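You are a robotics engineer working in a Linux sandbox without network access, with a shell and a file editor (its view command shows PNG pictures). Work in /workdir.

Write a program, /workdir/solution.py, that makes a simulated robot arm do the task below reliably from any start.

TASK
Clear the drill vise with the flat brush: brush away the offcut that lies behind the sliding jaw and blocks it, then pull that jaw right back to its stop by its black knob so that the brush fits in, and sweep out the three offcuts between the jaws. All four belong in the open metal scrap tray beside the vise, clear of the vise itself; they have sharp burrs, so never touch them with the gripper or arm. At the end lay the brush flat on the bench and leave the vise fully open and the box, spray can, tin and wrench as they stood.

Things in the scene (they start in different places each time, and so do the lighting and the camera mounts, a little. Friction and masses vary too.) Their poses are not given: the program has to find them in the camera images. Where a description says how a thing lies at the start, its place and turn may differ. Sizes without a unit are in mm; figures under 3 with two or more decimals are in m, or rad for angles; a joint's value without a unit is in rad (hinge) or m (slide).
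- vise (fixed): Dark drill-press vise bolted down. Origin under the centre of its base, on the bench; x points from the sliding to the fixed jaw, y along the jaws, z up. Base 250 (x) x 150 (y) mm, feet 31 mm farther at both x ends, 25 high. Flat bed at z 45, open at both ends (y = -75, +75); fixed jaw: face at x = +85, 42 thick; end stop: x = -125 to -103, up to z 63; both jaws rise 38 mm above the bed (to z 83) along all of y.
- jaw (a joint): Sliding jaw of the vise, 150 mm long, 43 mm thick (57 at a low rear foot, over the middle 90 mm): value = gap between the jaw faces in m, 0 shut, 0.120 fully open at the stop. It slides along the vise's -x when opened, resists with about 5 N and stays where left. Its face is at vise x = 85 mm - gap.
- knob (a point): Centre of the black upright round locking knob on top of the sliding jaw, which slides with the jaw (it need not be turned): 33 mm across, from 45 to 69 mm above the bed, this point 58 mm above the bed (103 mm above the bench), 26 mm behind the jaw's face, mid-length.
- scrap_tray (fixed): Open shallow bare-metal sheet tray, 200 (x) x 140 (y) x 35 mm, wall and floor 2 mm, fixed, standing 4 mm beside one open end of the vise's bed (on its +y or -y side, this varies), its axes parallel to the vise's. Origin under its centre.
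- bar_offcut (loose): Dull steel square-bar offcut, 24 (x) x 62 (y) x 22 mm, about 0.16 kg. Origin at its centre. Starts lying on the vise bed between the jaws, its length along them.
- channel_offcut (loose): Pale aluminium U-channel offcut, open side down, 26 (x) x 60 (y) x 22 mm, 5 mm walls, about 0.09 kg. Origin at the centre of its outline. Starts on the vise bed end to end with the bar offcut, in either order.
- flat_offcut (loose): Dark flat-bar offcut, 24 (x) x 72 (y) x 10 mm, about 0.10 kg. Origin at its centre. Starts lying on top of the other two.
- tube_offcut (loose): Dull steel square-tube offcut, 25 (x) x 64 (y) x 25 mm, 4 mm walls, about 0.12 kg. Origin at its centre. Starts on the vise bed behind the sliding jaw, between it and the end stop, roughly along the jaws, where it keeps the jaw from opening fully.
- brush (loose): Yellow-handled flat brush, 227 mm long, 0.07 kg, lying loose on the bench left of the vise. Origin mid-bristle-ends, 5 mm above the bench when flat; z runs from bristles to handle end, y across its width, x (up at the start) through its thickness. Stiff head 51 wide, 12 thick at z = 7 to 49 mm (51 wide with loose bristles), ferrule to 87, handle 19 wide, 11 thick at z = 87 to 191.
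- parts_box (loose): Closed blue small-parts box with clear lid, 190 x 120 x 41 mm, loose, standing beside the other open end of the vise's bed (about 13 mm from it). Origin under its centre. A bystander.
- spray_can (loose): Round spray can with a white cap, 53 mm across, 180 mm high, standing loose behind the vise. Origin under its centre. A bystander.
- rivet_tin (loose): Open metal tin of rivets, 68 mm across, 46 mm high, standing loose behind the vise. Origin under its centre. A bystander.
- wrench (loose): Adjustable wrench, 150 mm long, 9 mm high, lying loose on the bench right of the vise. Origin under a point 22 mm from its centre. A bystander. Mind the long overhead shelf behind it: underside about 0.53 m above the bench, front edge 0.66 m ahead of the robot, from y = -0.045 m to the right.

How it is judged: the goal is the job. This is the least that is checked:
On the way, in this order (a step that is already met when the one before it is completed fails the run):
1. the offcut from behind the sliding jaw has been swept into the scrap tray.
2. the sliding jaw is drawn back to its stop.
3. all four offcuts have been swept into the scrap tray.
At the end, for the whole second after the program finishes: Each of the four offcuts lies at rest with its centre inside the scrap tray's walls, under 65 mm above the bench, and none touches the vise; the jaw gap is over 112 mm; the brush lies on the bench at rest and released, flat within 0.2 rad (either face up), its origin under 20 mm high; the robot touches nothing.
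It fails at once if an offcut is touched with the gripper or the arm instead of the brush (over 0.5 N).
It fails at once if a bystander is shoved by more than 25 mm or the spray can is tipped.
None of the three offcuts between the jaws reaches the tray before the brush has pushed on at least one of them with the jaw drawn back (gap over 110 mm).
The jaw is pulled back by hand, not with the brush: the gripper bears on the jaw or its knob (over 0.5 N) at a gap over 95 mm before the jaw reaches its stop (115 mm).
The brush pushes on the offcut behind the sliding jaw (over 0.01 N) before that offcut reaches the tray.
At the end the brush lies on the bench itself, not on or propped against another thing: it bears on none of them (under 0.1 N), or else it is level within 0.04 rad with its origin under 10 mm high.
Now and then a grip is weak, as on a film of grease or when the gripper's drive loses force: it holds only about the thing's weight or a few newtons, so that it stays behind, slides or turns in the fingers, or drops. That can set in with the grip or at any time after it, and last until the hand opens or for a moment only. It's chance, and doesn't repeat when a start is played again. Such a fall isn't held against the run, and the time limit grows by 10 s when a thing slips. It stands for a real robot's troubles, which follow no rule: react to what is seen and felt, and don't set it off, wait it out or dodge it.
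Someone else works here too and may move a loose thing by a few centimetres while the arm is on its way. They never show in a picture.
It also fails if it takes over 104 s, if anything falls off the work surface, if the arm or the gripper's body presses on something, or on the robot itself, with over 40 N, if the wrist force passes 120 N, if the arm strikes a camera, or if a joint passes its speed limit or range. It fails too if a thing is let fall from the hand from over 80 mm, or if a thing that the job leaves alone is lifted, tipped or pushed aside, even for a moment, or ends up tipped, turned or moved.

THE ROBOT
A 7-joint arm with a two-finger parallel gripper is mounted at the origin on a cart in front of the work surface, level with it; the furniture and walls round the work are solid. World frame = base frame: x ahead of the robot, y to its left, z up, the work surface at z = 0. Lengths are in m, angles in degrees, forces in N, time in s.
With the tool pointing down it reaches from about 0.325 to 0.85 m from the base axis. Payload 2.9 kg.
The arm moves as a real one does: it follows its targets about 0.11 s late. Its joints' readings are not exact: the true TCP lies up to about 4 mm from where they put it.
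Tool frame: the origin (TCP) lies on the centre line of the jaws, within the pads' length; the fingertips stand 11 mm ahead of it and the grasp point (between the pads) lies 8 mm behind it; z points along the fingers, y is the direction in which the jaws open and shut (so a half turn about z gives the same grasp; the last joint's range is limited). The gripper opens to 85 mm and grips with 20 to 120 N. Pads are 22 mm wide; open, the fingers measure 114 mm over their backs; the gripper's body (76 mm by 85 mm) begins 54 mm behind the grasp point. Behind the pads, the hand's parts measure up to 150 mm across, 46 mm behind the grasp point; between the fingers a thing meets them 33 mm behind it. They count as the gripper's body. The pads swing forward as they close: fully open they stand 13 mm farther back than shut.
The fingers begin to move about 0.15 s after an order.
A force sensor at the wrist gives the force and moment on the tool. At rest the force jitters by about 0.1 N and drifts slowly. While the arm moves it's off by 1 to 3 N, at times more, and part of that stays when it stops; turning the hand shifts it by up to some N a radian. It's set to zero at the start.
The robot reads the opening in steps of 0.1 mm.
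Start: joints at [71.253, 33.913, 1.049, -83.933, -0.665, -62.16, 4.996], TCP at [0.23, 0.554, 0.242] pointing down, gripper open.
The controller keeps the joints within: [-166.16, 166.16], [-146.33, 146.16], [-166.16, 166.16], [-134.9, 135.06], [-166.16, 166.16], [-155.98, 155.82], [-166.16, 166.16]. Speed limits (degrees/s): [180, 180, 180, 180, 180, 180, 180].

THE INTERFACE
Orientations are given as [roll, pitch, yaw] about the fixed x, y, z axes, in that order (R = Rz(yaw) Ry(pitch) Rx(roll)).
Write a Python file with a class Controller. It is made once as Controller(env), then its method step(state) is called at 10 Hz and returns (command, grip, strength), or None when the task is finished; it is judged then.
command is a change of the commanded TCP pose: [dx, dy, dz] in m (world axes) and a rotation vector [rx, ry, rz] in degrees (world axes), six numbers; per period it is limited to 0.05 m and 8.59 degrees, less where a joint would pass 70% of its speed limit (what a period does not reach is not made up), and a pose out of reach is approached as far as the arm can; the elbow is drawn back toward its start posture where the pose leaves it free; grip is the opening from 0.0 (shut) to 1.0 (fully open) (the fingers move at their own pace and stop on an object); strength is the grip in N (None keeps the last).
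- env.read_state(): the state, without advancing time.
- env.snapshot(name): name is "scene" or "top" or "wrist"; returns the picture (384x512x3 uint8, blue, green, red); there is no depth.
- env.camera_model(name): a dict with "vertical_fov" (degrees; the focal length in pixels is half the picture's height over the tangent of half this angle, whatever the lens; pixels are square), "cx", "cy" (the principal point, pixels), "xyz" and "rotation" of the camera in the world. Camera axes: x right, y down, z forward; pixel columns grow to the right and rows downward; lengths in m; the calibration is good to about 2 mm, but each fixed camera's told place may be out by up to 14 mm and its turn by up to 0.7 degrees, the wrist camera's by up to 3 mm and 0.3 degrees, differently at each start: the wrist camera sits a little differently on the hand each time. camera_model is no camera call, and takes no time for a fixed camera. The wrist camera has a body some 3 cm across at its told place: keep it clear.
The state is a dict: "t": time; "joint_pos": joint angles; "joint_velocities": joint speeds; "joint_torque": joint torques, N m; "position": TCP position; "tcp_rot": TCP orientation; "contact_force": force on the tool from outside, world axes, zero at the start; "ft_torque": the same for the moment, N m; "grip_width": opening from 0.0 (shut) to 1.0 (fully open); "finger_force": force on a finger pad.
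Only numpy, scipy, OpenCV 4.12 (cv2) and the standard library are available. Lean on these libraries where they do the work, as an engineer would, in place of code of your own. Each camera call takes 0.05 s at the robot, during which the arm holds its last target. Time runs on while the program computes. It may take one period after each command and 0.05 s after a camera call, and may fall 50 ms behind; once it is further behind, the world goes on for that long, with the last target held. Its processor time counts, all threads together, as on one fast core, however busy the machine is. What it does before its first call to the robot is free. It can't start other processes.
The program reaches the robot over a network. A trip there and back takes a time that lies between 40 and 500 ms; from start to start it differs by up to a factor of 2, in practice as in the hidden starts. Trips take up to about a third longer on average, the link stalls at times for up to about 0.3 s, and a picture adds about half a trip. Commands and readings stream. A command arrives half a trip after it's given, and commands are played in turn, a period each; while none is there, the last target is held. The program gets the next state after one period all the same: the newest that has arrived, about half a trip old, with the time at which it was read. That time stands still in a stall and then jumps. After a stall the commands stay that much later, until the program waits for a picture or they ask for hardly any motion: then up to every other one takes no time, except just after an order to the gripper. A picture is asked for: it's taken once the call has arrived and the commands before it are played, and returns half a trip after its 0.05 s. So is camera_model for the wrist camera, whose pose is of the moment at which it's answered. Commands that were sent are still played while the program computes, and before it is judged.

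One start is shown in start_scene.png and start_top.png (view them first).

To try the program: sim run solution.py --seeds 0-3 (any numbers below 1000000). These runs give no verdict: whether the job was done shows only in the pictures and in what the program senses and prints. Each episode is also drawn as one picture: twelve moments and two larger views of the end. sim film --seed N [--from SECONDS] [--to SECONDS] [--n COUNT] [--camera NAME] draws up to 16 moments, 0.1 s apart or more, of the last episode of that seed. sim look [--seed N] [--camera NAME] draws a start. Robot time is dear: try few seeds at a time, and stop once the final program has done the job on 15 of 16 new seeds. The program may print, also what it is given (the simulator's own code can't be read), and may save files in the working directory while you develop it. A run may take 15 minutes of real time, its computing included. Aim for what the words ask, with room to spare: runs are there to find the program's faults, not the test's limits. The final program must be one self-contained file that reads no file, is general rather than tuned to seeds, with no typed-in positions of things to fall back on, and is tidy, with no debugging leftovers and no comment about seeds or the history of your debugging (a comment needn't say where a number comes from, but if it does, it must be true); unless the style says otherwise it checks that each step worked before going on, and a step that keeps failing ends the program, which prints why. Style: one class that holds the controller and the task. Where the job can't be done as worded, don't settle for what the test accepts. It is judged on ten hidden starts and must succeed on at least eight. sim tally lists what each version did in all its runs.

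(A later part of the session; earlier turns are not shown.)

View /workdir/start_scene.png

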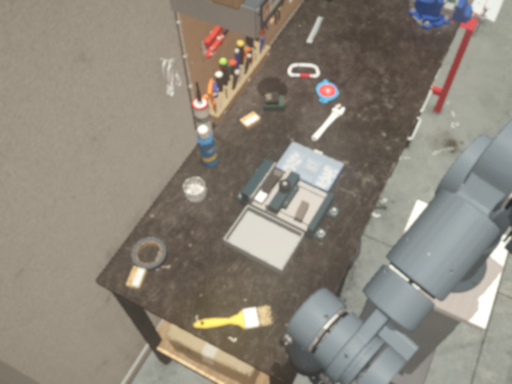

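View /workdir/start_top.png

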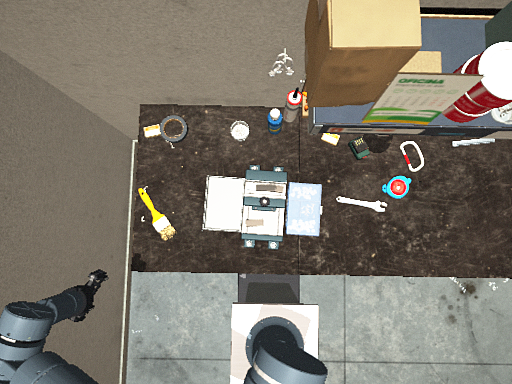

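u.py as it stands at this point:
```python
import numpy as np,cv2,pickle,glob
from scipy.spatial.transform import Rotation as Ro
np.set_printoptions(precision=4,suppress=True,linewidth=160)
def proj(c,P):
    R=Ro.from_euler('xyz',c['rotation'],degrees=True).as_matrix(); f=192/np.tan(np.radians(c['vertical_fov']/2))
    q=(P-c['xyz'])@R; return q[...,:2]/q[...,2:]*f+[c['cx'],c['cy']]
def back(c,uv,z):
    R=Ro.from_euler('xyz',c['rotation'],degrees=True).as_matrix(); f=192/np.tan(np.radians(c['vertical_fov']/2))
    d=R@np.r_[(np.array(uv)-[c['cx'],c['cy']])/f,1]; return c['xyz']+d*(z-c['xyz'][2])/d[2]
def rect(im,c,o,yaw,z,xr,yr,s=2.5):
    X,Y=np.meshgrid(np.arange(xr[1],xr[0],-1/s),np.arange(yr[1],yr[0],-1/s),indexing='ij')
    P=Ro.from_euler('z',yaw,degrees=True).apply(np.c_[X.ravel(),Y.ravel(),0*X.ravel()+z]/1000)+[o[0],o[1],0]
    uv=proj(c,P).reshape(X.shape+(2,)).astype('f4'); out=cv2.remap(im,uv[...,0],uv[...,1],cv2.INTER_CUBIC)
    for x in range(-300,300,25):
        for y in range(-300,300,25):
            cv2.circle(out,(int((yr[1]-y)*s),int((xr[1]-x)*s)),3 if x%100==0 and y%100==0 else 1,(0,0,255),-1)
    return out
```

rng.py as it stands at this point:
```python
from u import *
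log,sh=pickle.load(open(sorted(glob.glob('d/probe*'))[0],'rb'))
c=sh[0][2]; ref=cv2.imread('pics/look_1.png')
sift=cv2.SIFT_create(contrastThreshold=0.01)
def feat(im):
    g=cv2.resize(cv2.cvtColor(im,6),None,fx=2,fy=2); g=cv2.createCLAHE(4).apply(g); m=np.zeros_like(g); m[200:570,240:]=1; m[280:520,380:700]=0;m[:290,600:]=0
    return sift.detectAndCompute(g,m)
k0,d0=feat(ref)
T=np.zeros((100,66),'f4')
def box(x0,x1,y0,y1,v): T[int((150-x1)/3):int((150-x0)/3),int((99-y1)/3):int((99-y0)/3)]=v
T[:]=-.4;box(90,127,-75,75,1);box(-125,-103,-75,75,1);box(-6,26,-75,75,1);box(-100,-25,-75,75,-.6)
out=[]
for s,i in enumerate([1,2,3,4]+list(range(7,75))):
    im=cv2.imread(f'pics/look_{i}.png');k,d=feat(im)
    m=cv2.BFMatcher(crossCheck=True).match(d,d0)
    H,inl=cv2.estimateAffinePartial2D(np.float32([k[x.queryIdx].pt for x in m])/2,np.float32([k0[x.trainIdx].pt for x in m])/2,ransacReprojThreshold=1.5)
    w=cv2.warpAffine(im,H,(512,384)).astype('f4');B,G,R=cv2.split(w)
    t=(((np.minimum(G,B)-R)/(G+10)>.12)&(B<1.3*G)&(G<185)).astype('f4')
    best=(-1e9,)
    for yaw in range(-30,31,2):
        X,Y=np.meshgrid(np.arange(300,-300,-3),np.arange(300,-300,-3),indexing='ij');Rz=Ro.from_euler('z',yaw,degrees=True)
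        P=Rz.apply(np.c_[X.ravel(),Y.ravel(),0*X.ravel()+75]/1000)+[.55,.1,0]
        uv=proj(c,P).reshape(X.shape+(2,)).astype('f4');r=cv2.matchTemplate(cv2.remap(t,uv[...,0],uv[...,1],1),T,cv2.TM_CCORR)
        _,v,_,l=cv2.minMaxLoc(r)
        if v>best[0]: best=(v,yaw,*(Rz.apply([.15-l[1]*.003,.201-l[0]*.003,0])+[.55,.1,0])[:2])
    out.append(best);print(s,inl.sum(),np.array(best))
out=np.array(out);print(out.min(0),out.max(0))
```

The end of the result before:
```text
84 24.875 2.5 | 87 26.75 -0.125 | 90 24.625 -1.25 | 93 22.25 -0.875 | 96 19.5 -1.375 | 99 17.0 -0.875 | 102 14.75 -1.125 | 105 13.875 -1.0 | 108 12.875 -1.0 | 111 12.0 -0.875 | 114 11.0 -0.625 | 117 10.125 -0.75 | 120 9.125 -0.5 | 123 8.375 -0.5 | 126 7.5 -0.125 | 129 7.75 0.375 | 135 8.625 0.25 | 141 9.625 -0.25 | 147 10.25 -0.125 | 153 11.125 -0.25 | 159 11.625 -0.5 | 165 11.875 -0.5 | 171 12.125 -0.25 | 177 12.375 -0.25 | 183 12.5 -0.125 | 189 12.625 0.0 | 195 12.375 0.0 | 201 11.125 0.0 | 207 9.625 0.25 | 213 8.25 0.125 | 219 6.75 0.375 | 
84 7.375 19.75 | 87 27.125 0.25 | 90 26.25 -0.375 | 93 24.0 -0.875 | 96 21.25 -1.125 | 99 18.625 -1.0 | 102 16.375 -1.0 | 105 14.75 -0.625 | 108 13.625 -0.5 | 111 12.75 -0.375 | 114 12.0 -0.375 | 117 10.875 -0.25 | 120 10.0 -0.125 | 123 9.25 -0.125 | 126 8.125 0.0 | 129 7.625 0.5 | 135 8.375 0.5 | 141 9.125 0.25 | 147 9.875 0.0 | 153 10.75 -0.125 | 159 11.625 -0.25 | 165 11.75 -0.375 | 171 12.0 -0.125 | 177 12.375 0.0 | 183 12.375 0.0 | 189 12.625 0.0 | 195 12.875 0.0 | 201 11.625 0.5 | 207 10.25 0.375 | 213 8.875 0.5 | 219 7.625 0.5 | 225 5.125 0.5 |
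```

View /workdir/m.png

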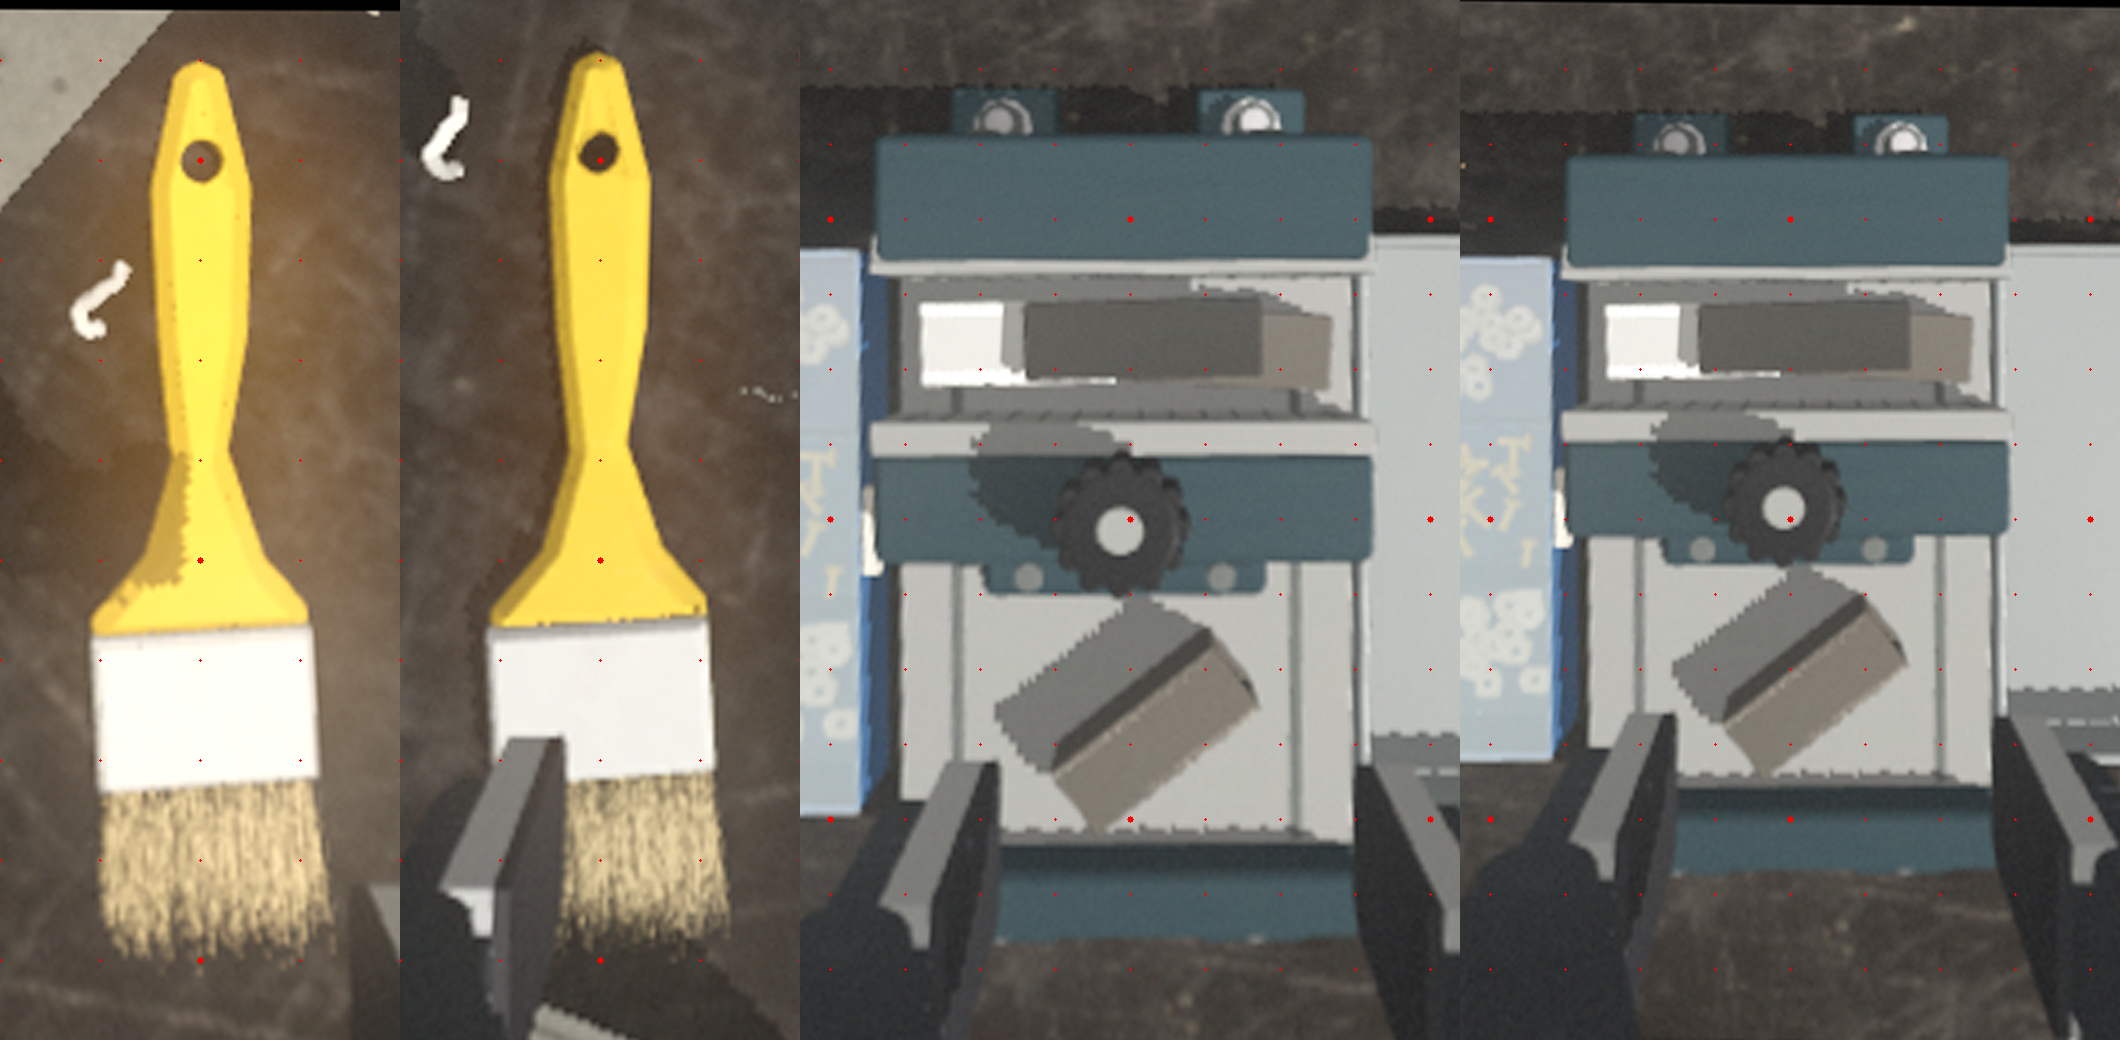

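```bash
cd /workdir; cat > solution.py <<'E'
"""Clear the drill vise with the flat brush.

The top camera finds the vise and the brush roughly, the wrist camera measures
them, and the wrist force sensor finds the heights of the bench and the vise.
The task is a generator that yields one command per period.

A hand pose is (x, y, z, yaw, tilt): the tool points down, its camera side
faces `yaw`, and a positive `tilt` leans the wrist away from the camera side.
The brush model has x along the handle from the bristle ends and z through its
thickness. Lengths are in m and angles in degrees unless marked otherwise.
"""
from types import SimpleNamespace

import cv2
import numpy as np
from scipy.ndimage import map_coordinates
from scipy.optimize import least_squares
from scipy.spatial.transform import Rotation

MM = 0.001
PERIOD = 0.1
UP = np.array([0.0, 0.0, 1.0, 0.0, 0.0])

# Arm and gripper
START_TCP = (0.23, 0.554, 0.242)
WRIST_LENGTH = 0.348            # from the TCP back to the wrist's bending joint
WRIST_RADII = (0.38, 0.79)      # comfortable distances of that joint from the base axis
FULL_OPENING = 0.085
PAD_HALF_WIDTH = 0.011

# Vise, in its own frame
BED_Z, JAW_Z, KNOB_Z = 0.045, 0.083, 0.103
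BED_END, FIXED_FACE, STOP_FACE = 0.075, 0.085, -0.103
JAW_THICKNESS, JAW_FOOT, KNOB_BEHIND, FULL_GAP = 0.043, 0.057, 0.026, 0.120

# Brush, in the model frame
BRUSH_LENGTH, BRUSH_HALF_WIDTH, BRUSH_HALF_THICKNESS = 0.227, 0.0255, 0.0055
NECK = 0.126                    # where the handle is gripped
HEAD_EDGE = (0.007, -0.004, -0.006)     # middle of the stiff head's lower edge
HANDLE_OUTLINE_MM = [(83, 27), (87, 27), (102, 14.3), (128, 7.7), (160, 11.3), (195, 12.6),
                     (224, 6.5), (227, 0), (224, -5.7), (195, -12.6), (160, -11.9),
                     (129, -7.1), (103, -16.8), (90, -26.7), (86, -26.7)]
GRASP_LEAN = 35.0               # the hand leans this far towards the handle's end
BRUSH_OPENING, BRUSH_GRIP = 0.042, 85.0


class Controller:
    """Controller and task."""

    def __init__(self, env):
        self.env = env
        self.state = None
        self.target = None          # last commanded hand pose
        self.opening = FULL_OPENING
        self.strength = None
        self.mount = None           # wrist camera in the tool frame
        self.vise = None            # origin, yaw, gap, tray side
        self.home = None            # where the brush was first picked up
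        self.bench_z = None         # height of the bench there, as the arm reads it
        self.held = None            # the brush in the tool frame while it is gripped
        self.handle_field = self.outline_distance_field()
        self.program = self.run()

    def step(self, state):
        self.state = state
        return next(self.program, None)

    # ------------------------------------------------------------------ task

    def run(self):
        self.target = np.r_[START_TCP, self.hand_pose()[3:]]
        try:
            brush = yield from self.survey()
            yield from self.clear_lane("behind the sliding jaw", brush)
            yield from self.open_jaw()
            yield from self.clear_lane("between the jaws", self.home)
            print("Done: the offcuts are in the tray, the vise is open, the brush is on the bench.")
        except RuntimeError as reason:
            print(f"Stopped: {reason}")

    def survey(self):
        """Measure the vise, and return the brush's rough pose."""
        top = self.photograph("top")
        brush = self.find_brush(top)
        if brush is None:
            raise RuntimeError("the brush is not in the top picture")
        self.vise = self.find_vise(top, (0.55, 0.1), np.arange(-36, 37, 3), reach=0.15)
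        side = self.tray_side(top)
        yield from self.move(self.vise_viewpoint())
        view = yield from self.look()
        self.vise = self.find_vise(view, self.vise.origin, self.vise.yaw + np.arange(-5, 6), reach=0.045)
        self.vise.side = side
        self.measure_vise(view)
        return brush

    def clear_lane(self, name, brush):
        rear = self.vise.gap < FULL_GAP - 0.01
        yield from self.pick_brush(brush)
        yield from self.feel_vise()
        yield from self.sweep(self.lane_centre(rear))
        yield from self.inspect(rear)
        yield from self.lay_brush()

    def lane_centre(self, rear):
        if rear:
            return (STOP_FACE + FIXED_FACE - self.vise.gap - JAW_FOOT) / 2
        return FIXED_FACE - BRUSH_HALF_WIDTH - 0.006

    def open_jaw(self):
        """Pull the sliding jaw to its stop by the knob."""
        self.opening = FULL_OPENING
        for attempt in range(4):
            yield from self.move(self.raised(0.2), self.vise_viewpoint())
            self.measure_vise((yield from self.look()))
            if self.vise.gap > FULL_GAP - 0.003:
                return
            if attempt == 3:
                break
            knob = FIXED_FACE - self.vise.gap - KNOB_BEHIND
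            stop = FIXED_FACE - FULL_GAP - KNOB_BEHIND

            def at(x, z=KNOB_Z):
                return np.r_[self.on_vise(x, 0, z), self.vise.yaw, self.lean_from_shelf()]

            self.opening = 0.06
            yield from self.move(at(knob, KNOB_Z + 0.04))
            if (yield from self.move(at(knob), speed=0.1, limit=15)):
                yield from self.grip(0.0, 30)
                if (yield from self.move(at(min(knob, stop + 0.006)), speed=0.08, limit=30)):
                    yield from self.move(at(stop - 0.003), speed=0.02, limit=25)
                yield from self.wait(3)
                yield from self.grip(0.06)
            self.opening = FULL_OPENING
        raise RuntimeError(f"the jaw stays at a gap of {self.vise.gap / MM:.0f} mm")

    # -------------------------------------------------------- brush handling

    def pick_brush(self, brush):
        for _ in range(4):
            self.opening = FULL_OPENING
            yield from self.move(self.raised(0.17), self.brush_viewpoint(brush))
            brush = self.measure_brush((yield from self.look()))
            grasp = self.grasp_pose(brush)
            self.opening = BRUSH_OPENING
            yield from self.move(grasp + 0.05 * UP, grasp + 0.016 * UP, speed=0.25)
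            view = yield from self.look()
            if self.bench_z is None:
                contact = yield from self.feel(grasp + 0.004 * UP, 0.012)
                self.bench_z = contact - grasp[2]
            yield from self.move(grasp + (self.bench_z + 0.0025) * UP, speed=0.05)
            yield from self.grip(0.0, BRUSH_GRIP)
            view = yield from self.look(0)
            self.home = brush
            hand = self.hand_pose()
            to_tool = self.hand_rotation(hand).inv()
            self.held = SimpleNamespace(rot=to_tool * brush.rot, felt=0.0,
                                        pos=to_tool.apply(brush.pos + (0, 0, self.bench_z) - hand[:3]))
            yield from self.move(self.target + 0.05 * UP)
            view = yield from self.look(0)
            return

    def lay_brush(self):
        place = self.grasp_pose(self.home)
        yield from self.move(self.raised(0.24), place + 0.14 * UP, place + 0.02 * UP)
        yield from self.move(place + (self.bench_z + 0.003) * UP, speed=0.05, limit=8)
        yield from self.wait(2)
        yield from self.grip(BRUSH_OPENING)
        self.held = None
        yield from self.move(self.target + 0.06 * UP)

    def grasp_pose(self, brush):
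        """Hand pose at the brush's neck with the pads' lowest corners level with its underside."""
        neck = brush.pos + brush.rot.apply((NECK, 0, 0))
        heading, pitch, _ = brush.rot.as_euler("ZYX", degrees=True)
        yaw = (heading + 150) % 360 - 150
        for lean in np.arange(GRASP_LEAN, -1, -2.5):
            pose = np.r_[neck, yaw, -lean]
            if self.wrist_radius(pose) > WRIST_RADII[0]:
                break
        return pose + (self.pad_drop(pose[4]) - BRUSH_HALF_THICKNESS) * UP

    @staticmethod
    def pad_drop(tilt):
        """How far the lowest pad corner lies under the TCP at the brush opening."""
        angle = np.radians(abs(tilt))
        return 0.008 * np.cos(angle) + PAD_HALF_WIDTH * np.sin(angle)

    # -------------------------------------------------------------- sweeping

    def brushing_pose(self, x, y, z):
        """Hand pose that puts the lower edge of the brush head at (x, y, z) on the vise.

        The wrist always leans to the left, away from the shelf, and as far as
        its reach allows, which makes the brush stand steeply.
        """
        edge = self.held.pos + self.held.rot.apply(HEAD_EDGE)

        def pose(point, tilt):
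            angles = np.array([self.vise.yaw - 90, tilt])
            return np.r_[point - self.hand_rotation(np.r_[point, angles]).apply(edge), angles]

        farthest = self.on_vise(0.055, 0.11, BED_Z)
        for tilt in np.arange(35.0, 19.0, -1.0):
            if self.wrist_radius(pose(farthest, tilt)) < WRIST_RADII[1]:
                break
        return pose(self.on_vise(x, y, z + self.held.felt), tilt)

    def feel_vise(self):
        """Touch the sliding jaw's top with the brush to learn how high the brush really is."""
        spot = FIXED_FACE - self.vise.gap - JAW_THICKNESS / 2, -self.vise.side * 0.055
        level = self.brushing_pose(*spot, JAW_Z)
        yield from self.move(self.raised(0.15), level + 0.06 * UP, level + 0.012 * UP)
        view = yield from self.look()
        contact = yield from self.feel(level + 0.005 * UP, 0.014)
        self.held.felt += contact - level[2]
        yield from self.move(level + 0.018 * UP)

    def sweep(self, x, clearance=0.0025):
        """One stroke along the jaws, from over the box to over the tray."""
        side, z = self.vise.side, BED_Z + clearance
        start = -side * (BED_END + 0.026)
        yield from self.move(self.brushing_pose(x, start, JAW_Z + 0.018), speed=0.2)
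        if (yield from self.move(self.brushing_pose(x, start, z), speed=0.07, limit=8)):
            yield from self.move(self.brushing_pose(x, side * (BED_END + 0.035), z), speed=0.08, limit=18)
        yield from self.move(self.target + 0.085 * UP, speed=0.2)

    def inspect(self, rear):
        camera = self.on_vise(0.02 if rear else -0.085, 0.035 + 0.02 * self.vise.side, 0.37)
        yield from self.move(self.viewpoint(camera, self.vise.yaw - 90, 15))
        view = yield from self.look()

    # ------------------------------------------------------------ viewpoints

    def viewpoint(self, camera, yaw, tilt):
        """Hand pose that puts the wrist camera at a given place."""
        pose = np.r_[camera, yaw, tilt]
        pose[:3] -= self.hand_rotation(pose).apply(self.mount.pos)
        return pose

    def lean_from_shelf(self):
        """Tilt that keeps the wrist in front of the shelf when the vise stands far out."""
        return np.interp(self.vise.origin[0], (0.50, 0.60), (0.0, 15.0))

    def vise_viewpoint(self):
        tilt = self.lean_from_shelf()
        return self.viewpoint(self.on_vise(0.025 - 0.0053 * tilt, 0, 0.39), self.vise.yaw, tilt)

    def brush_viewpoint(self, brush):
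        yaw = np.clip(self.grasp_pose(brush)[3], -100, 170)
        handle = brush.pos + brush.rot.apply((0.15, 0, 0))
        return self.viewpoint(handle + self.turn(yaw).apply((0.05, 0, 0.28)), yaw, -5)

    # ---------------------------------------------------------------- motion

    @staticmethod
    def turn(yaw):
        return Rotation.from_euler("z", yaw, degrees=True)

    @staticmethod
    def hand_rotation(pose):
        return Rotation.from_euler("ZXY", (pose[3], 180, pose[4]), degrees=True)

    def hand_pose(self):
        """The hand pose as last read."""
        rot = Rotation.from_euler("xyz", self.state["tcp_rot"], degrees=True)
        yaw, pitch, _ = (rot * self.hand_rotation(np.zeros(5))).as_euler("ZYX", degrees=True)
        if self.target is not None:
            yaw += 360 * round((self.target[3] - yaw) / 360)
        return np.r_[self.state["position"], yaw, -pitch]

    def wrist_position(self, pose):
        return pose[:3] - self.hand_rotation(pose).apply((0, 0, WRIST_LENGTH))

    def wrist_radius(self, pose):
        return np.hypot(*self.wrist_position(pose)[:2])

    def on_vise(self, x, y, z):
        return self.vise.origin + self.turn(self.vise.yaw).apply((x, y, z))

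    def raised(self, height):
        """The current target, lifted to at least this height."""
        return self.target + max(0.0, height - self.target[2]) * UP

    def command(self, pose):
        rotation = self.hand_rotation(pose) * self.hand_rotation(self.target).inv()
        change = np.r_[pose[:3] - self.target[:3], rotation.as_rotvec(degrees=True)]
        self.target = pose
        return change, self.opening / FULL_OPENING, self.strength

    def wait(self, periods):
        for _ in range(periods):
            yield self.command(self.target)

    def move(self, *waypoints, speed=0.35, turn_speed=70.0, limit=35.0):
        """Follow the waypoints with rounded corners. False if a force over `limit` stopped it."""
        path = [self.target]
        for goal in waypoints:
            last = path[-1]
            distance = max(np.linalg.norm(goal[:3] - last[:3]),
                           np.linalg.norm(self.wrist_position(goal) - self.wrist_position(last)) / 1.2)
            duration = max(distance / speed, np.linalg.norm(goal[3:] - last[3:]) / turn_speed)
            path.extend(np.linspace(last, goal, int(np.ceil(duration / PERIOD)) + 1)[1:])
        kernel = np.array([1, 2, 3, 2, 1]) / 9 if speed > 0.1 else np.ones(2) / 2
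        pad = len(kernel) - 1
        path = np.array([path[0]] * (pad - 1) + path + [path[-1]] * pad)
        rest = np.array(self.state["contact_force"])
        for i in range(len(path) - pad):
            if np.linalg.norm(self.state["contact_force"] - rest) > limit and limit < 35:
                return False
            yield self.command(kernel @ path[i:i + pad + 1])
        return True

    def feel(self, start, depth):
        """Creep down from `start`; return the TCP height at the touch, or None without one."""
        rest = self.state["contact_force"][2]
        heights = np.r_[np.arange(self.target[2], start[2], -0.003)[1:],
                        np.arange(start[2], start[2] - depth, -0.0008), [start[2] - depth] * 6]
        for height in heights:
            yield self.command(np.r_[start[:2], height, start[3:]])
            if self.state["contact_force"][2] - rest > 3.0:
                contact = self.state["position"][2] + 0.0003
                yield self.command(np.r_[start[:2], contact + 0.003, start[3:]])
                return contact
        return None

    def grip(self, opening, strength=None):
        """Move the fingers and wait until they have stopped."""
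        self.opening, self.strength = opening, strength or self.strength
        before = last = self.state["grip_width"]
        for _ in range(15):
            yield self.command(self.target)
            width = self.state["grip_width"]
            arrived = abs(width * FULL_OPENING - opening) < 0.006 and opening > 0
            if arrived or (abs(width - before) > 0.05 and abs(width - last) < 0.01):
                return
            last = width

    # --------------------------------------------------------------- cameras

    def photograph(self, name):
        """A picture with its camera: pos and rot in the world, focal length and centre in pixels."""
        image = self.env.snapshot(name)
        self.state = self.env.read_state()
        tcp = np.array(self.state["position"])
        tool = Rotation.from_euler("xyz", self.state["tcp_rot"], degrees=True)
        if self.mount is None:
            self.mount = self.camera("wrist", len(image))
            self.mount.pos = tool.inv().apply(self.mount.pos - tcp)
            self.mount.rot = tool.inv() * self.mount.rot
        if name == "wrist":
            return SimpleNamespace(image=image, pos=tcp + tool.apply(self.mount.pos), rot=tool * self.mount.rot,
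                                   focal=self.mount.focal, centre=self.mount.centre)
        return SimpleNamespace(image=image, **vars(self.camera(name, len(image))))

    def camera(self, name, rows):
        model = self.env.camera_model(name)
        return SimpleNamespace(pos=np.array(model["xyz"]), centre=np.array([model["cx"], model["cy"]]),
                               rot=Rotation.from_euler("xyz", model["rotation"], degrees=True),
                               focal=rows / 2 / np.tan(np.radians(model["vertical_fov"] / 2)))

    def look(self, settle=3):
        """Let the arm come to rest and take a wrist picture."""
        yield from self.wait(settle)
        return self.photograph("wrist")

    @staticmethod
    def project(view, points):
        local = (points - view.pos) @ view.rot.as_matrix()
        return local[..., :2] / local[..., 2:] * view.focal + view.centre

    @staticmethod
    def rays(view, pixels):
        return view.rot.apply(np.c_[(pixels - view.centre) / view.focal, np.ones(len(pixels))])

    def plan_view(self, view, image, origin, yaw, xs, ys):
        """Resample an image on a level grid at `origin`: rows run along xs and columns along ys."""
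        x, y = np.meshgrid(xs, ys, indexing="ij")
        points = np.dstack([x, y, np.zeros_like(x)]) @ self.turn(yaw).as_matrix().T + origin
        return cv2.remap(image, self.project(view, points).astype(np.float32), None, cv2.INTER_LINEAR)

    # -------------------------------------------------------- seeing the vise

    @staticmethod
    def paint(image):
        """How much each pixel looks like the vise's blue-green paint, from 0 to 1."""
        blue, green, red = cv2.split(cv2.GaussianBlur(image.astype(np.float32), (0, 0), 0.7))
        tint = (green - red) / (green + red + 10)
        tint = np.clip((tint - np.median(tint) - 0.02) / 0.1, 0, 1)
        return tint * (blue < 1.35 * green) * (green < 180)

    def find_vise(self, view, centre, yaws, reach):
        """Rough vise pose: match its painted jaws and end stop round the bright bed."""
        step = 0.003
        x, y = np.meshgrid(np.arange(-50, 51) * step, np.arange(-33, 34) * step, indexing="ij")
        across = abs(y) < BED_END
        painted = across & ((abs(x - 0.108) < 0.019) | (abs(x + 0.114) < 0.011) | (abs(x - 0.012) < 0.016))
        bed = across & (abs(x + 0.062) < 0.04)
        grey = cv2.cvtColor(view.image, cv2.COLOR_BGR2GRAY).astype(np.float32)
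        features = np.dstack([self.paint(view.image), np.minimum(grey / 300, 0.6)])
        template = np.dstack([painted, bed]).astype(np.float32)
        margin = int(reach / step)
        xs, ys = (np.arange(-half - margin, half + margin + 1) * step for half in (50, 33))
        best = None
        for yaw in yaws:
            plan = self.plan_view(view, features, np.r_[centre[:2], JAW_Z - 0.005], yaw, xs, ys)
            _, score, _, (col, row) = cv2.minMaxLoc(cv2.matchTemplate(plan, template, cv2.TM_CCOEFF_NORMED))
            if best is None or score > best.score:
                shift = self.turn(yaw).apply(((row - margin) * step, (col - margin) * step, 0))
                best = SimpleNamespace(origin=np.r_[centre[:2], 0] + shift, yaw=float(yaw), score=score)
        if best.score < 0.25:
            raise RuntimeError("the vise is not in the picture")
        return best

    def tray_side(self, view):
        """+1 if the tray is at the vise's +y end, else -1: the other end has the blue box."""
        def blueness(side):
            grid = np.linspace(-0.04, 0.04, 12)
            patch = self.plan_view(view, view.image, self.on_vise(0, side * 0.15, 0.04), self.vise.yaw, grid, grid)
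            return patch[..., 0].mean() - patch[..., 2].mean()
        return min((1, -1), key=blueness)

    def vise_edges(self, side):
        """Points on the vise's visible edges.

        Columns: place (3), direction in which the picture's value rises (3),
        1 if it slides with the jaw, 1 if that value is paint and not brightness.
        """
        lines = [((90, -68, 83), (90, 68, 83), (-1, 0), 0, 0),          # fixed jaw's plate
                 ((126.5, -30, 82), (126.5, 30, 82), (-1, 0), 0, 1),    # fixed jaw's back
                 ((-103, -68, 45), (-103, 68, 45), (1, 0), 0, 0),       # foot of the end stop
                 ((-100, side * 100, 35), (-100, side * 210, 35), (1, 0), 0, 0),    # tray rim
                 ((100, side * 100, 35), (100, side * 210, 35), (-1, 0), 0, 0),
                 ((-90, side * 219, 35), (90, side * 219, 35), (0, -side), 0, 0)]
        for end in (1, -1):
            lines += [((95, end * 74.5, 82), (122, end * 74.5, 82), (0, -end), 0, 1),   # jaws' ends
                      ((47, end * 74.5, 82), (72, end * 74.5, 82), (0, -end), 1, 1),
                      ((75, end * 28, 83), (75, end * 68, 83), (1, 0), 1, 0)]           # sliding jaw's plate
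        return np.array([(*point * MM, *rise, 0, slides, painted) for a, b, rise, slides, painted in lines
                         for point in np.linspace(a, b, 14)])

    def measure_vise(self, view):
        """Fit the vise's pose and gap to the edges in a wrist picture."""
        paint = self.paint(view.image)
        grey = np.log(cv2.cvtColor(view.image, cv2.COLOR_BGR2GRAY).astype(np.float32) + 10)
        gaps = np.arange(0.02, 0.125, MM)
        ys = np.r_[-68:-50:2, 52:70:2] * MM
        band = self.plan_view(view, paint, self.on_vise(0, 0, JAW_Z), self.vise.yaw,
                              FIXED_FACE - np.arange(0.02, 0.168, MM), ys).mean(axis=1)
        fit = np.correlate(band, np.r_[[-1.0] * 10, [1.0] * 33], "valid")[:len(gaps)]
        guess = np.r_[self.vise.origin, np.radians(self.vise.yaw), gaps[fit.argmax()]]
        edges = self.vise_edges(self.vise.side)

        def pixels(p, nudge=0.0):
            local = edges[:, :3] + nudge * edges[:, 3:6] - np.outer(edges[:, 6], (p[4], 0, 0))
            return self.project(view, self.turn(np.degrees(p[3])).apply(local) + p[:3])

        for reach in (8, 5, 3):
            points = pixels(guess)
            normals = pixels(guess, MM) - points
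            normals /= np.linalg.norm(normals, axis=1, keepdims=True)
            offsets = np.arange(-reach - 1, reach + 1.1, 0.25)
            samples = (points[:, None] + offsets[:, None] * normals[:, None]).T[::-1]
            profiles = np.where(edges[:, 7], map_coordinates(paint, samples, order=1, mode="nearest"),
                                map_coordinates(grey, samples, order=1, mode="nearest"))
            rise = profiles[8:] - profiles[:-8]
            found = points + offsets[4:-4][rise.argmax(axis=0), None] * normals
            seen = rise.max(axis=0) > 0.25

            def misfit(p):
                return np.r_[((pixels(p) - found) * normals).sum(axis=1)[seen], p[2] / 0.002]

            result = least_squares(misfit, guess, loss="cauchy", f_scale=reach / 4, x_scale=0.001, max_nfev=12)
            guess = result.x
        if np.count_nonzero(abs(result.fun) < 1.5) < 0.45 * len(edges):
            raise RuntimeError("the vise's edges do not fit the wrist picture")
        self.vise.origin, self.vise.yaw, self.vise.gap = guess[:3], np.degrees(guess[3]), guess[4]
        return result

    # ------------------------------------------------------- seeing the brush

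    @staticmethod
    def outline_distance_field():
        """Signed distance to the handle's outline in mm, on a 1 mm grid from (40, -70) mm."""
        outline = np.float32(HANDLE_OUTLINE_MM)
        return np.array([[-cv2.pointPolygonTest(outline, (x, y), True) for y in range(-70, 71)]
                         for x in range(40, 281)])

    @staticmethod
    def yellow_outlines(image, min_area):
        blue, green, red = cv2.split(image.astype(np.int16))
        mask = (green - blue > 65) & (blue < 0.55 * green) & (green > 0.7 * red) & (red > 0.9 * green)
        contours, _ = cv2.findContours(mask.astype(np.uint8), cv2.RETR_EXTERNAL, cv2.CHAIN_APPROX_NONE)
        return sorted((c[:, 0] for c in contours if cv2.contourArea(c) > min_area),
                      key=cv2.contourArea, reverse=True)

    def find_brush(self, view, height=BRUSH_HALF_THICKNESS):
        """Rough pose of a brush lying level at this height, or None."""
        for outline in self.yellow_outlines(view.image, 60):
            rays = self.rays(view, outline)
            points = view.pos + rays * (height - view.pos[2]) / rays[:, 2:]
            middle = points.mean(axis=0)
            axes = np.linalg.svd(points - middle, full_matrices=False)[2]
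            along, across = axes[:2] @ (points - middle).T
            if not (0.10 < np.ptp(along) < 0.23 and 0.03 < np.ptp(across) < 0.09):
                continue
            widths = np.ptp(across[along < along.min() + 0.03]), np.ptp(across[along > along.max() - 0.03])
            if max(widths) < 1.4 * min(widths):
                continue
            axis = axes[0] if widths[0] > widths[1] else -axes[0]
            centre = middle + axes[0] * (along.min() + along.max()) / 2
            return SimpleNamespace(pos=centre - 0.156 * axis,
                                   rot=self.turn(np.degrees(np.arctan2(axis[1], axis[0]))))
        return None

    def handle_misfit(self, view, outline, pos, rot):
        """Distance in mm of each outline pixel from the edge of a handle at this pose."""
        to_brush = rot.inv()
        eye, rays = to_brush.apply(view.pos - pos), to_brush.apply(self.rays(view, outline))
        points = (eye - rays * eye[2] / rays[:, 2:])[:, :2] / MM
        return map_coordinates(self.handle_field, (points - (40, -70)).T, order=1, mode="nearest")

    def measure_brush(self, view):
        brush = self.find_brush(view)
        outline = self.yellow_outlines(view.image, 500)[0][::3]

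        def pose(p):
            return np.r_[p[:2] * MM, BRUSH_HALF_THICKNESS], self.turn(p[2])

        guess = np.r_[brush.pos[:2] / MM, brush.rot.as_rotvec(degrees=True)[2]]
        result = least_squares(lambda p: self.handle_misfit(view, outline, *pose(p)), guess, loss="soft_l1",
                               diff_step=1e-4, max_nfev=15)
        pos, rot = pose(result.x)
        return SimpleNamespace(pos=pos, rot=rot, misfit=np.abs(result.fun).mean())
E
cat > devtail.py <<'E'


import pickle, time, functools, inspect as _insp, copy
np.set_printoptions(precision=4, suppress=True, linewidth=170)
_B = Controller
class Controller(_B):
    def __init__(s, env):
        s._log=[]; s._views=[]; s._tag=[]
        super().__init__(env)
    def step(s, st):
        r = super().step(st)
        s._log.append((st, s.target, '/'.join(s._tag)))
        if r is None:
            pickle.dump((s._log, s._views), open('d/run_%d.pkl' % int(time.time()*1000), 'wb'))
        return r
    def photograph(s, name):
        v = super().photograph(name)
        s._views.append(dict(name=name, view=v, tag='/'.join(s._tag), state=s.state, vise=copy.copy(s.vise), held=copy.copy(s.held), mount=s.mount, target=s.target))
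        return v
def _fmt(r):
    if isinstance(r, SimpleNamespace):
        return ' '.join('%s=%s' % (k, v.as_euler('ZYX', degrees=True).round(1) if isinstance(v, Rotation) else (np.round(v,4) if np.size(v)<8 and not isinstance(v,(str,SimpleNamespace,type(None))) else '..')) for k, v in vars(r).items())
    return str(r)[:150]
def _wrap(n, loud):
    f = getattr(_B, n, None)
    if f is None: return
    def after(s, t0, r):
        if n == 'measure_vise': r = s.vise
        if n in ('feel_vise',) and s.held: r = (r, round(s.held.felt,4))
        if n == 'pick_brush': r = (r, s.bench_z, round(s.state['grip_width']*85,1))
        if loud or r is False: print('%5.1f-%5.1f %s%s: %s' % (t0, s.state['t'], ' '*len(s._tag), n, _fmt(r)))
    if _insp.isgeneratorfunction(f):
        def g(s, *a, **k):
            t0 = s.state['t']; s._tag.append(n)
            r = yield from f(s, *a, **k)
            s._tag.pop(); after(s, t0, r); return r
    else:
        def g(s, *a, **k):
            t0 = s.state['t']; r = f(s, *a, **k); after(s, t0, r); return r
    setattr(Controller, n, g)
for _n in 'survey clear_lane open_jaw pick_brush lay_brush feel_vise sweep inspect measure_vise measure_brush brush_shift held_pose leftovers search_brush try_grasp'.split(): _wrap(_n, True)
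for _n in 'move feel grip'.split(): _wrap(_n, False)
E
cat > mk.sh <<'E'
cat solution.py devtail.py > dev.py
E
cat > t1.py <<'E'
from u import *
import solution as S, time
from types import SimpleNamespace as NS
def V(im,c): return NS(image=im,pos=c['xyz'],rot=Ro.from_euler('xyz',c['rotation'],degrees=True),focal=192/np.tan(np.radians(c['vertical_fov']/2)),centre=np.array([c['cx'],c['cy']]))
C=S.Controller(None)
log,sh=pickle.load(open(sorted(glob.glob('d/probe*'))[0],'rb'))
out=[]
for s,i in enumerate([1,2,3,4]+list(range(7,75))):
    v=V(cv2.imread(f'pics/look_{i}.png'),sh[0][2]);t=time.process_time()
    C.vise=C.find_vise(v,(.55,.1),np.arange(-36,37,3),.15);b=C.find_brush(v);sd=C.tray_side(v)
    print(s,round(C.vise.score,2),end=' | ')
    im=v.image.copy()
    P=[C.on_vise(x,y,.07) for x,y in((127e-3,.075),(127e-3,-.075),(-.125,-.075),(-.125,.075))]
    cv2.polylines(im,[C.project(v,np.array(P)).round().astype('i4')],1,(0,0,255))
    cv2.circle(im,C.project(v,C.on_vise(0,sd*.15,.03)).astype(int),4,(0,0,255),-1)
    if b is None: print('NOBRUSH')
    else: cv2.arrowedLine(im,C.project(v,b.pos).astype(int),C.project(v,b.pos+b.rot.apply((.227,0,0))).astype(int),(255,0,255))
    out.append(im[110:285,125:345])
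print(time.process_time()-t)
cv2.imwrite('m.png',np.vstack([np.hstack(out[k:k+9]) for k in range(0,72,9)]))
fs=sorted(glob.glob('d/e1*'))
for f,k,o,y,sd in((sorted(glob.glob('d/probe*'))[0],4,(.52,.076),-13,1),(sorted(glob.glob('d/probe*'))[0],7,(.52,.076),-13,1),(fs[0],1,(.56,.14),12,-1),(fs[1],1,(.49,.13),0,-1)):
    log,sh=pickle.load(open(f,'rb'));v=V(sh[k][1],sh[k][2]);t=time.process_time()
    C.vise=C.find_vise(v,np.array(o),y+np.arange(-5,6),.045);C.vise.side=sd;print(C.vise)
    try:r=C.measure_vise(v);print(C.vise,time.process_time()-t,len(r.fun),(abs(r.fun)<1.5).sum(),np.median(abs(r.fun)))
    except RuntimeError as e: print(e)
for f in fs:
    log,sh=pickle.load(open(f,'rb'));t=time.process_time();b=C.measure_brush(V(sh[2][1],sh[2][2]));print(b,b.rot.as_rotvec(degrees=True),time.process_time()-t)
E
python3 t1.py
```

View /workdir/m.png

```text
0 0.64 | 1 0.66 | 2 0.66 | 3 0.57 | 4 0.64 | 5 0.64 | 6 0.63 | 7 0.63 | 8 0.6 | 9 0.63 | 10 0.66 | 11 0.66 | 12 0.65 | 13 0.64 | 14 0.66 | 15 0.52 | 16 0.65 | 17 0.65 | 18 0.65 | 19 0.68 | 20 0.65 | 21 0.67 | 22 0.67 | 23 0.67 | 24 0.56 | 25 0.68 | 26 0.61 | 27 0.65 | 28 0.64 | 29 0.68 | 30 0.67 | 31 0.41 | 32 0.65 | 33 0.66 | 34 0.64 | 35 0.66 | 36 0.67 | 37 0.66 | 38 0.64 | 39 0.65 | 40 0.54 | 41 0.65 | 42 0.63 | 43 0.63 | 44 0.68 | 45 0.67 | 46 0.65 | 47 0.62 | 48 0.65 | 49 0.68 | 50 0.67 | 51 0.6 | 52 0.67 | 53 0.68 | 54 0.64 | 55 0.65 | 56 0.67 | 57 0.67 | 58 0.67 | 59 0.67 | 60 0.67 | 61 0.36 | 62 0.66 | 63 0.67 | 64 0.47 | 65 0.64 | 66 0.66 | 67 0.67 | 68 0.67 | 69 0.67 | 70 0.66 | 71 0.67 | 0.6016844640000016
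namespace(origin=array([0.5171, 0.0767, 0.    ]), yaw=-14.0, score=0.42024049162864685, side=1)
namespace(origin=array([ 0.5156,  0.0786, -0.0019]), yaw=np.float64(-13.9017216306563), score=0.42024049162864685, side=1, gap=np.float64(0.046993637926594944)) 0.27434547800000075 141 131 0.2506936095835277
namespace(origin=array([0.5178, 0.0796, 0.    ]), yaw=-14.0, score=0.4920249581336975, side=1)
namespace(origin=array([ 0.5178,  0.0776, -0.0028]), yaw=np.float64(-13.942164217088717), score=0.4920249581336975, side=1, gap=np.float64(0.04719132428166448)) 0.21553775399999608 147 140 0.2431399332491671
namespace(origin=array([0.5755, 0.1249, 0.    ]), yaw=12.0, score=0.41376280784606934, side=-1)
namespace(origin=array([ 0.5642,  0.1254, -0.0044]), yaw=np.float64(12.904777092586754), score=0.41376280784606934, side=-1, gap=np.float64(0.04200479264098743)) 0.210890531000004 122 102 0.2711659777705163
namespace(origin=array([0.4955, 0.1393, 0.    ]), yaw=3.0, score=0.531928300857544, side=-1)
namespace(origin=array([ 0.4909,  0.1429, -0.0011]), yaw=np.float64(0.7640369602186615), score=0.531928300857544, side=-1, gap=np.float64(0.043601193150258795)) 0.29218856800000026 164 158 0.3659871357227978
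namespace(pos=array([0.3408, 0.3798, 0.0055]), rot=Rotation.from_matrix(array([[ 0.7554, -0.6553,  0.    ],
                            [ 0.6553,  0.7554,  0.    ],
                            [ 0.    ,  0.    ,  1.    ]])), misfit=np.float64(0.4178613834022935)) [ 0.      0.     40.9425] 0.03453661999999724
namespace(pos=array([0.2776, 0.3925, 0.0055]), rot=Rotation.from_matrix(array([[ 0.9264, -0.3765,  0.    ],
                            [ 0.3765,  0.9264,  0.    ],
                            [ 0.    ,  0.    ,  1.    ]])), misfit=np.float64(0.5171707048993242)) [ 0.      0.     22.1165] 0.02404747599999979
```

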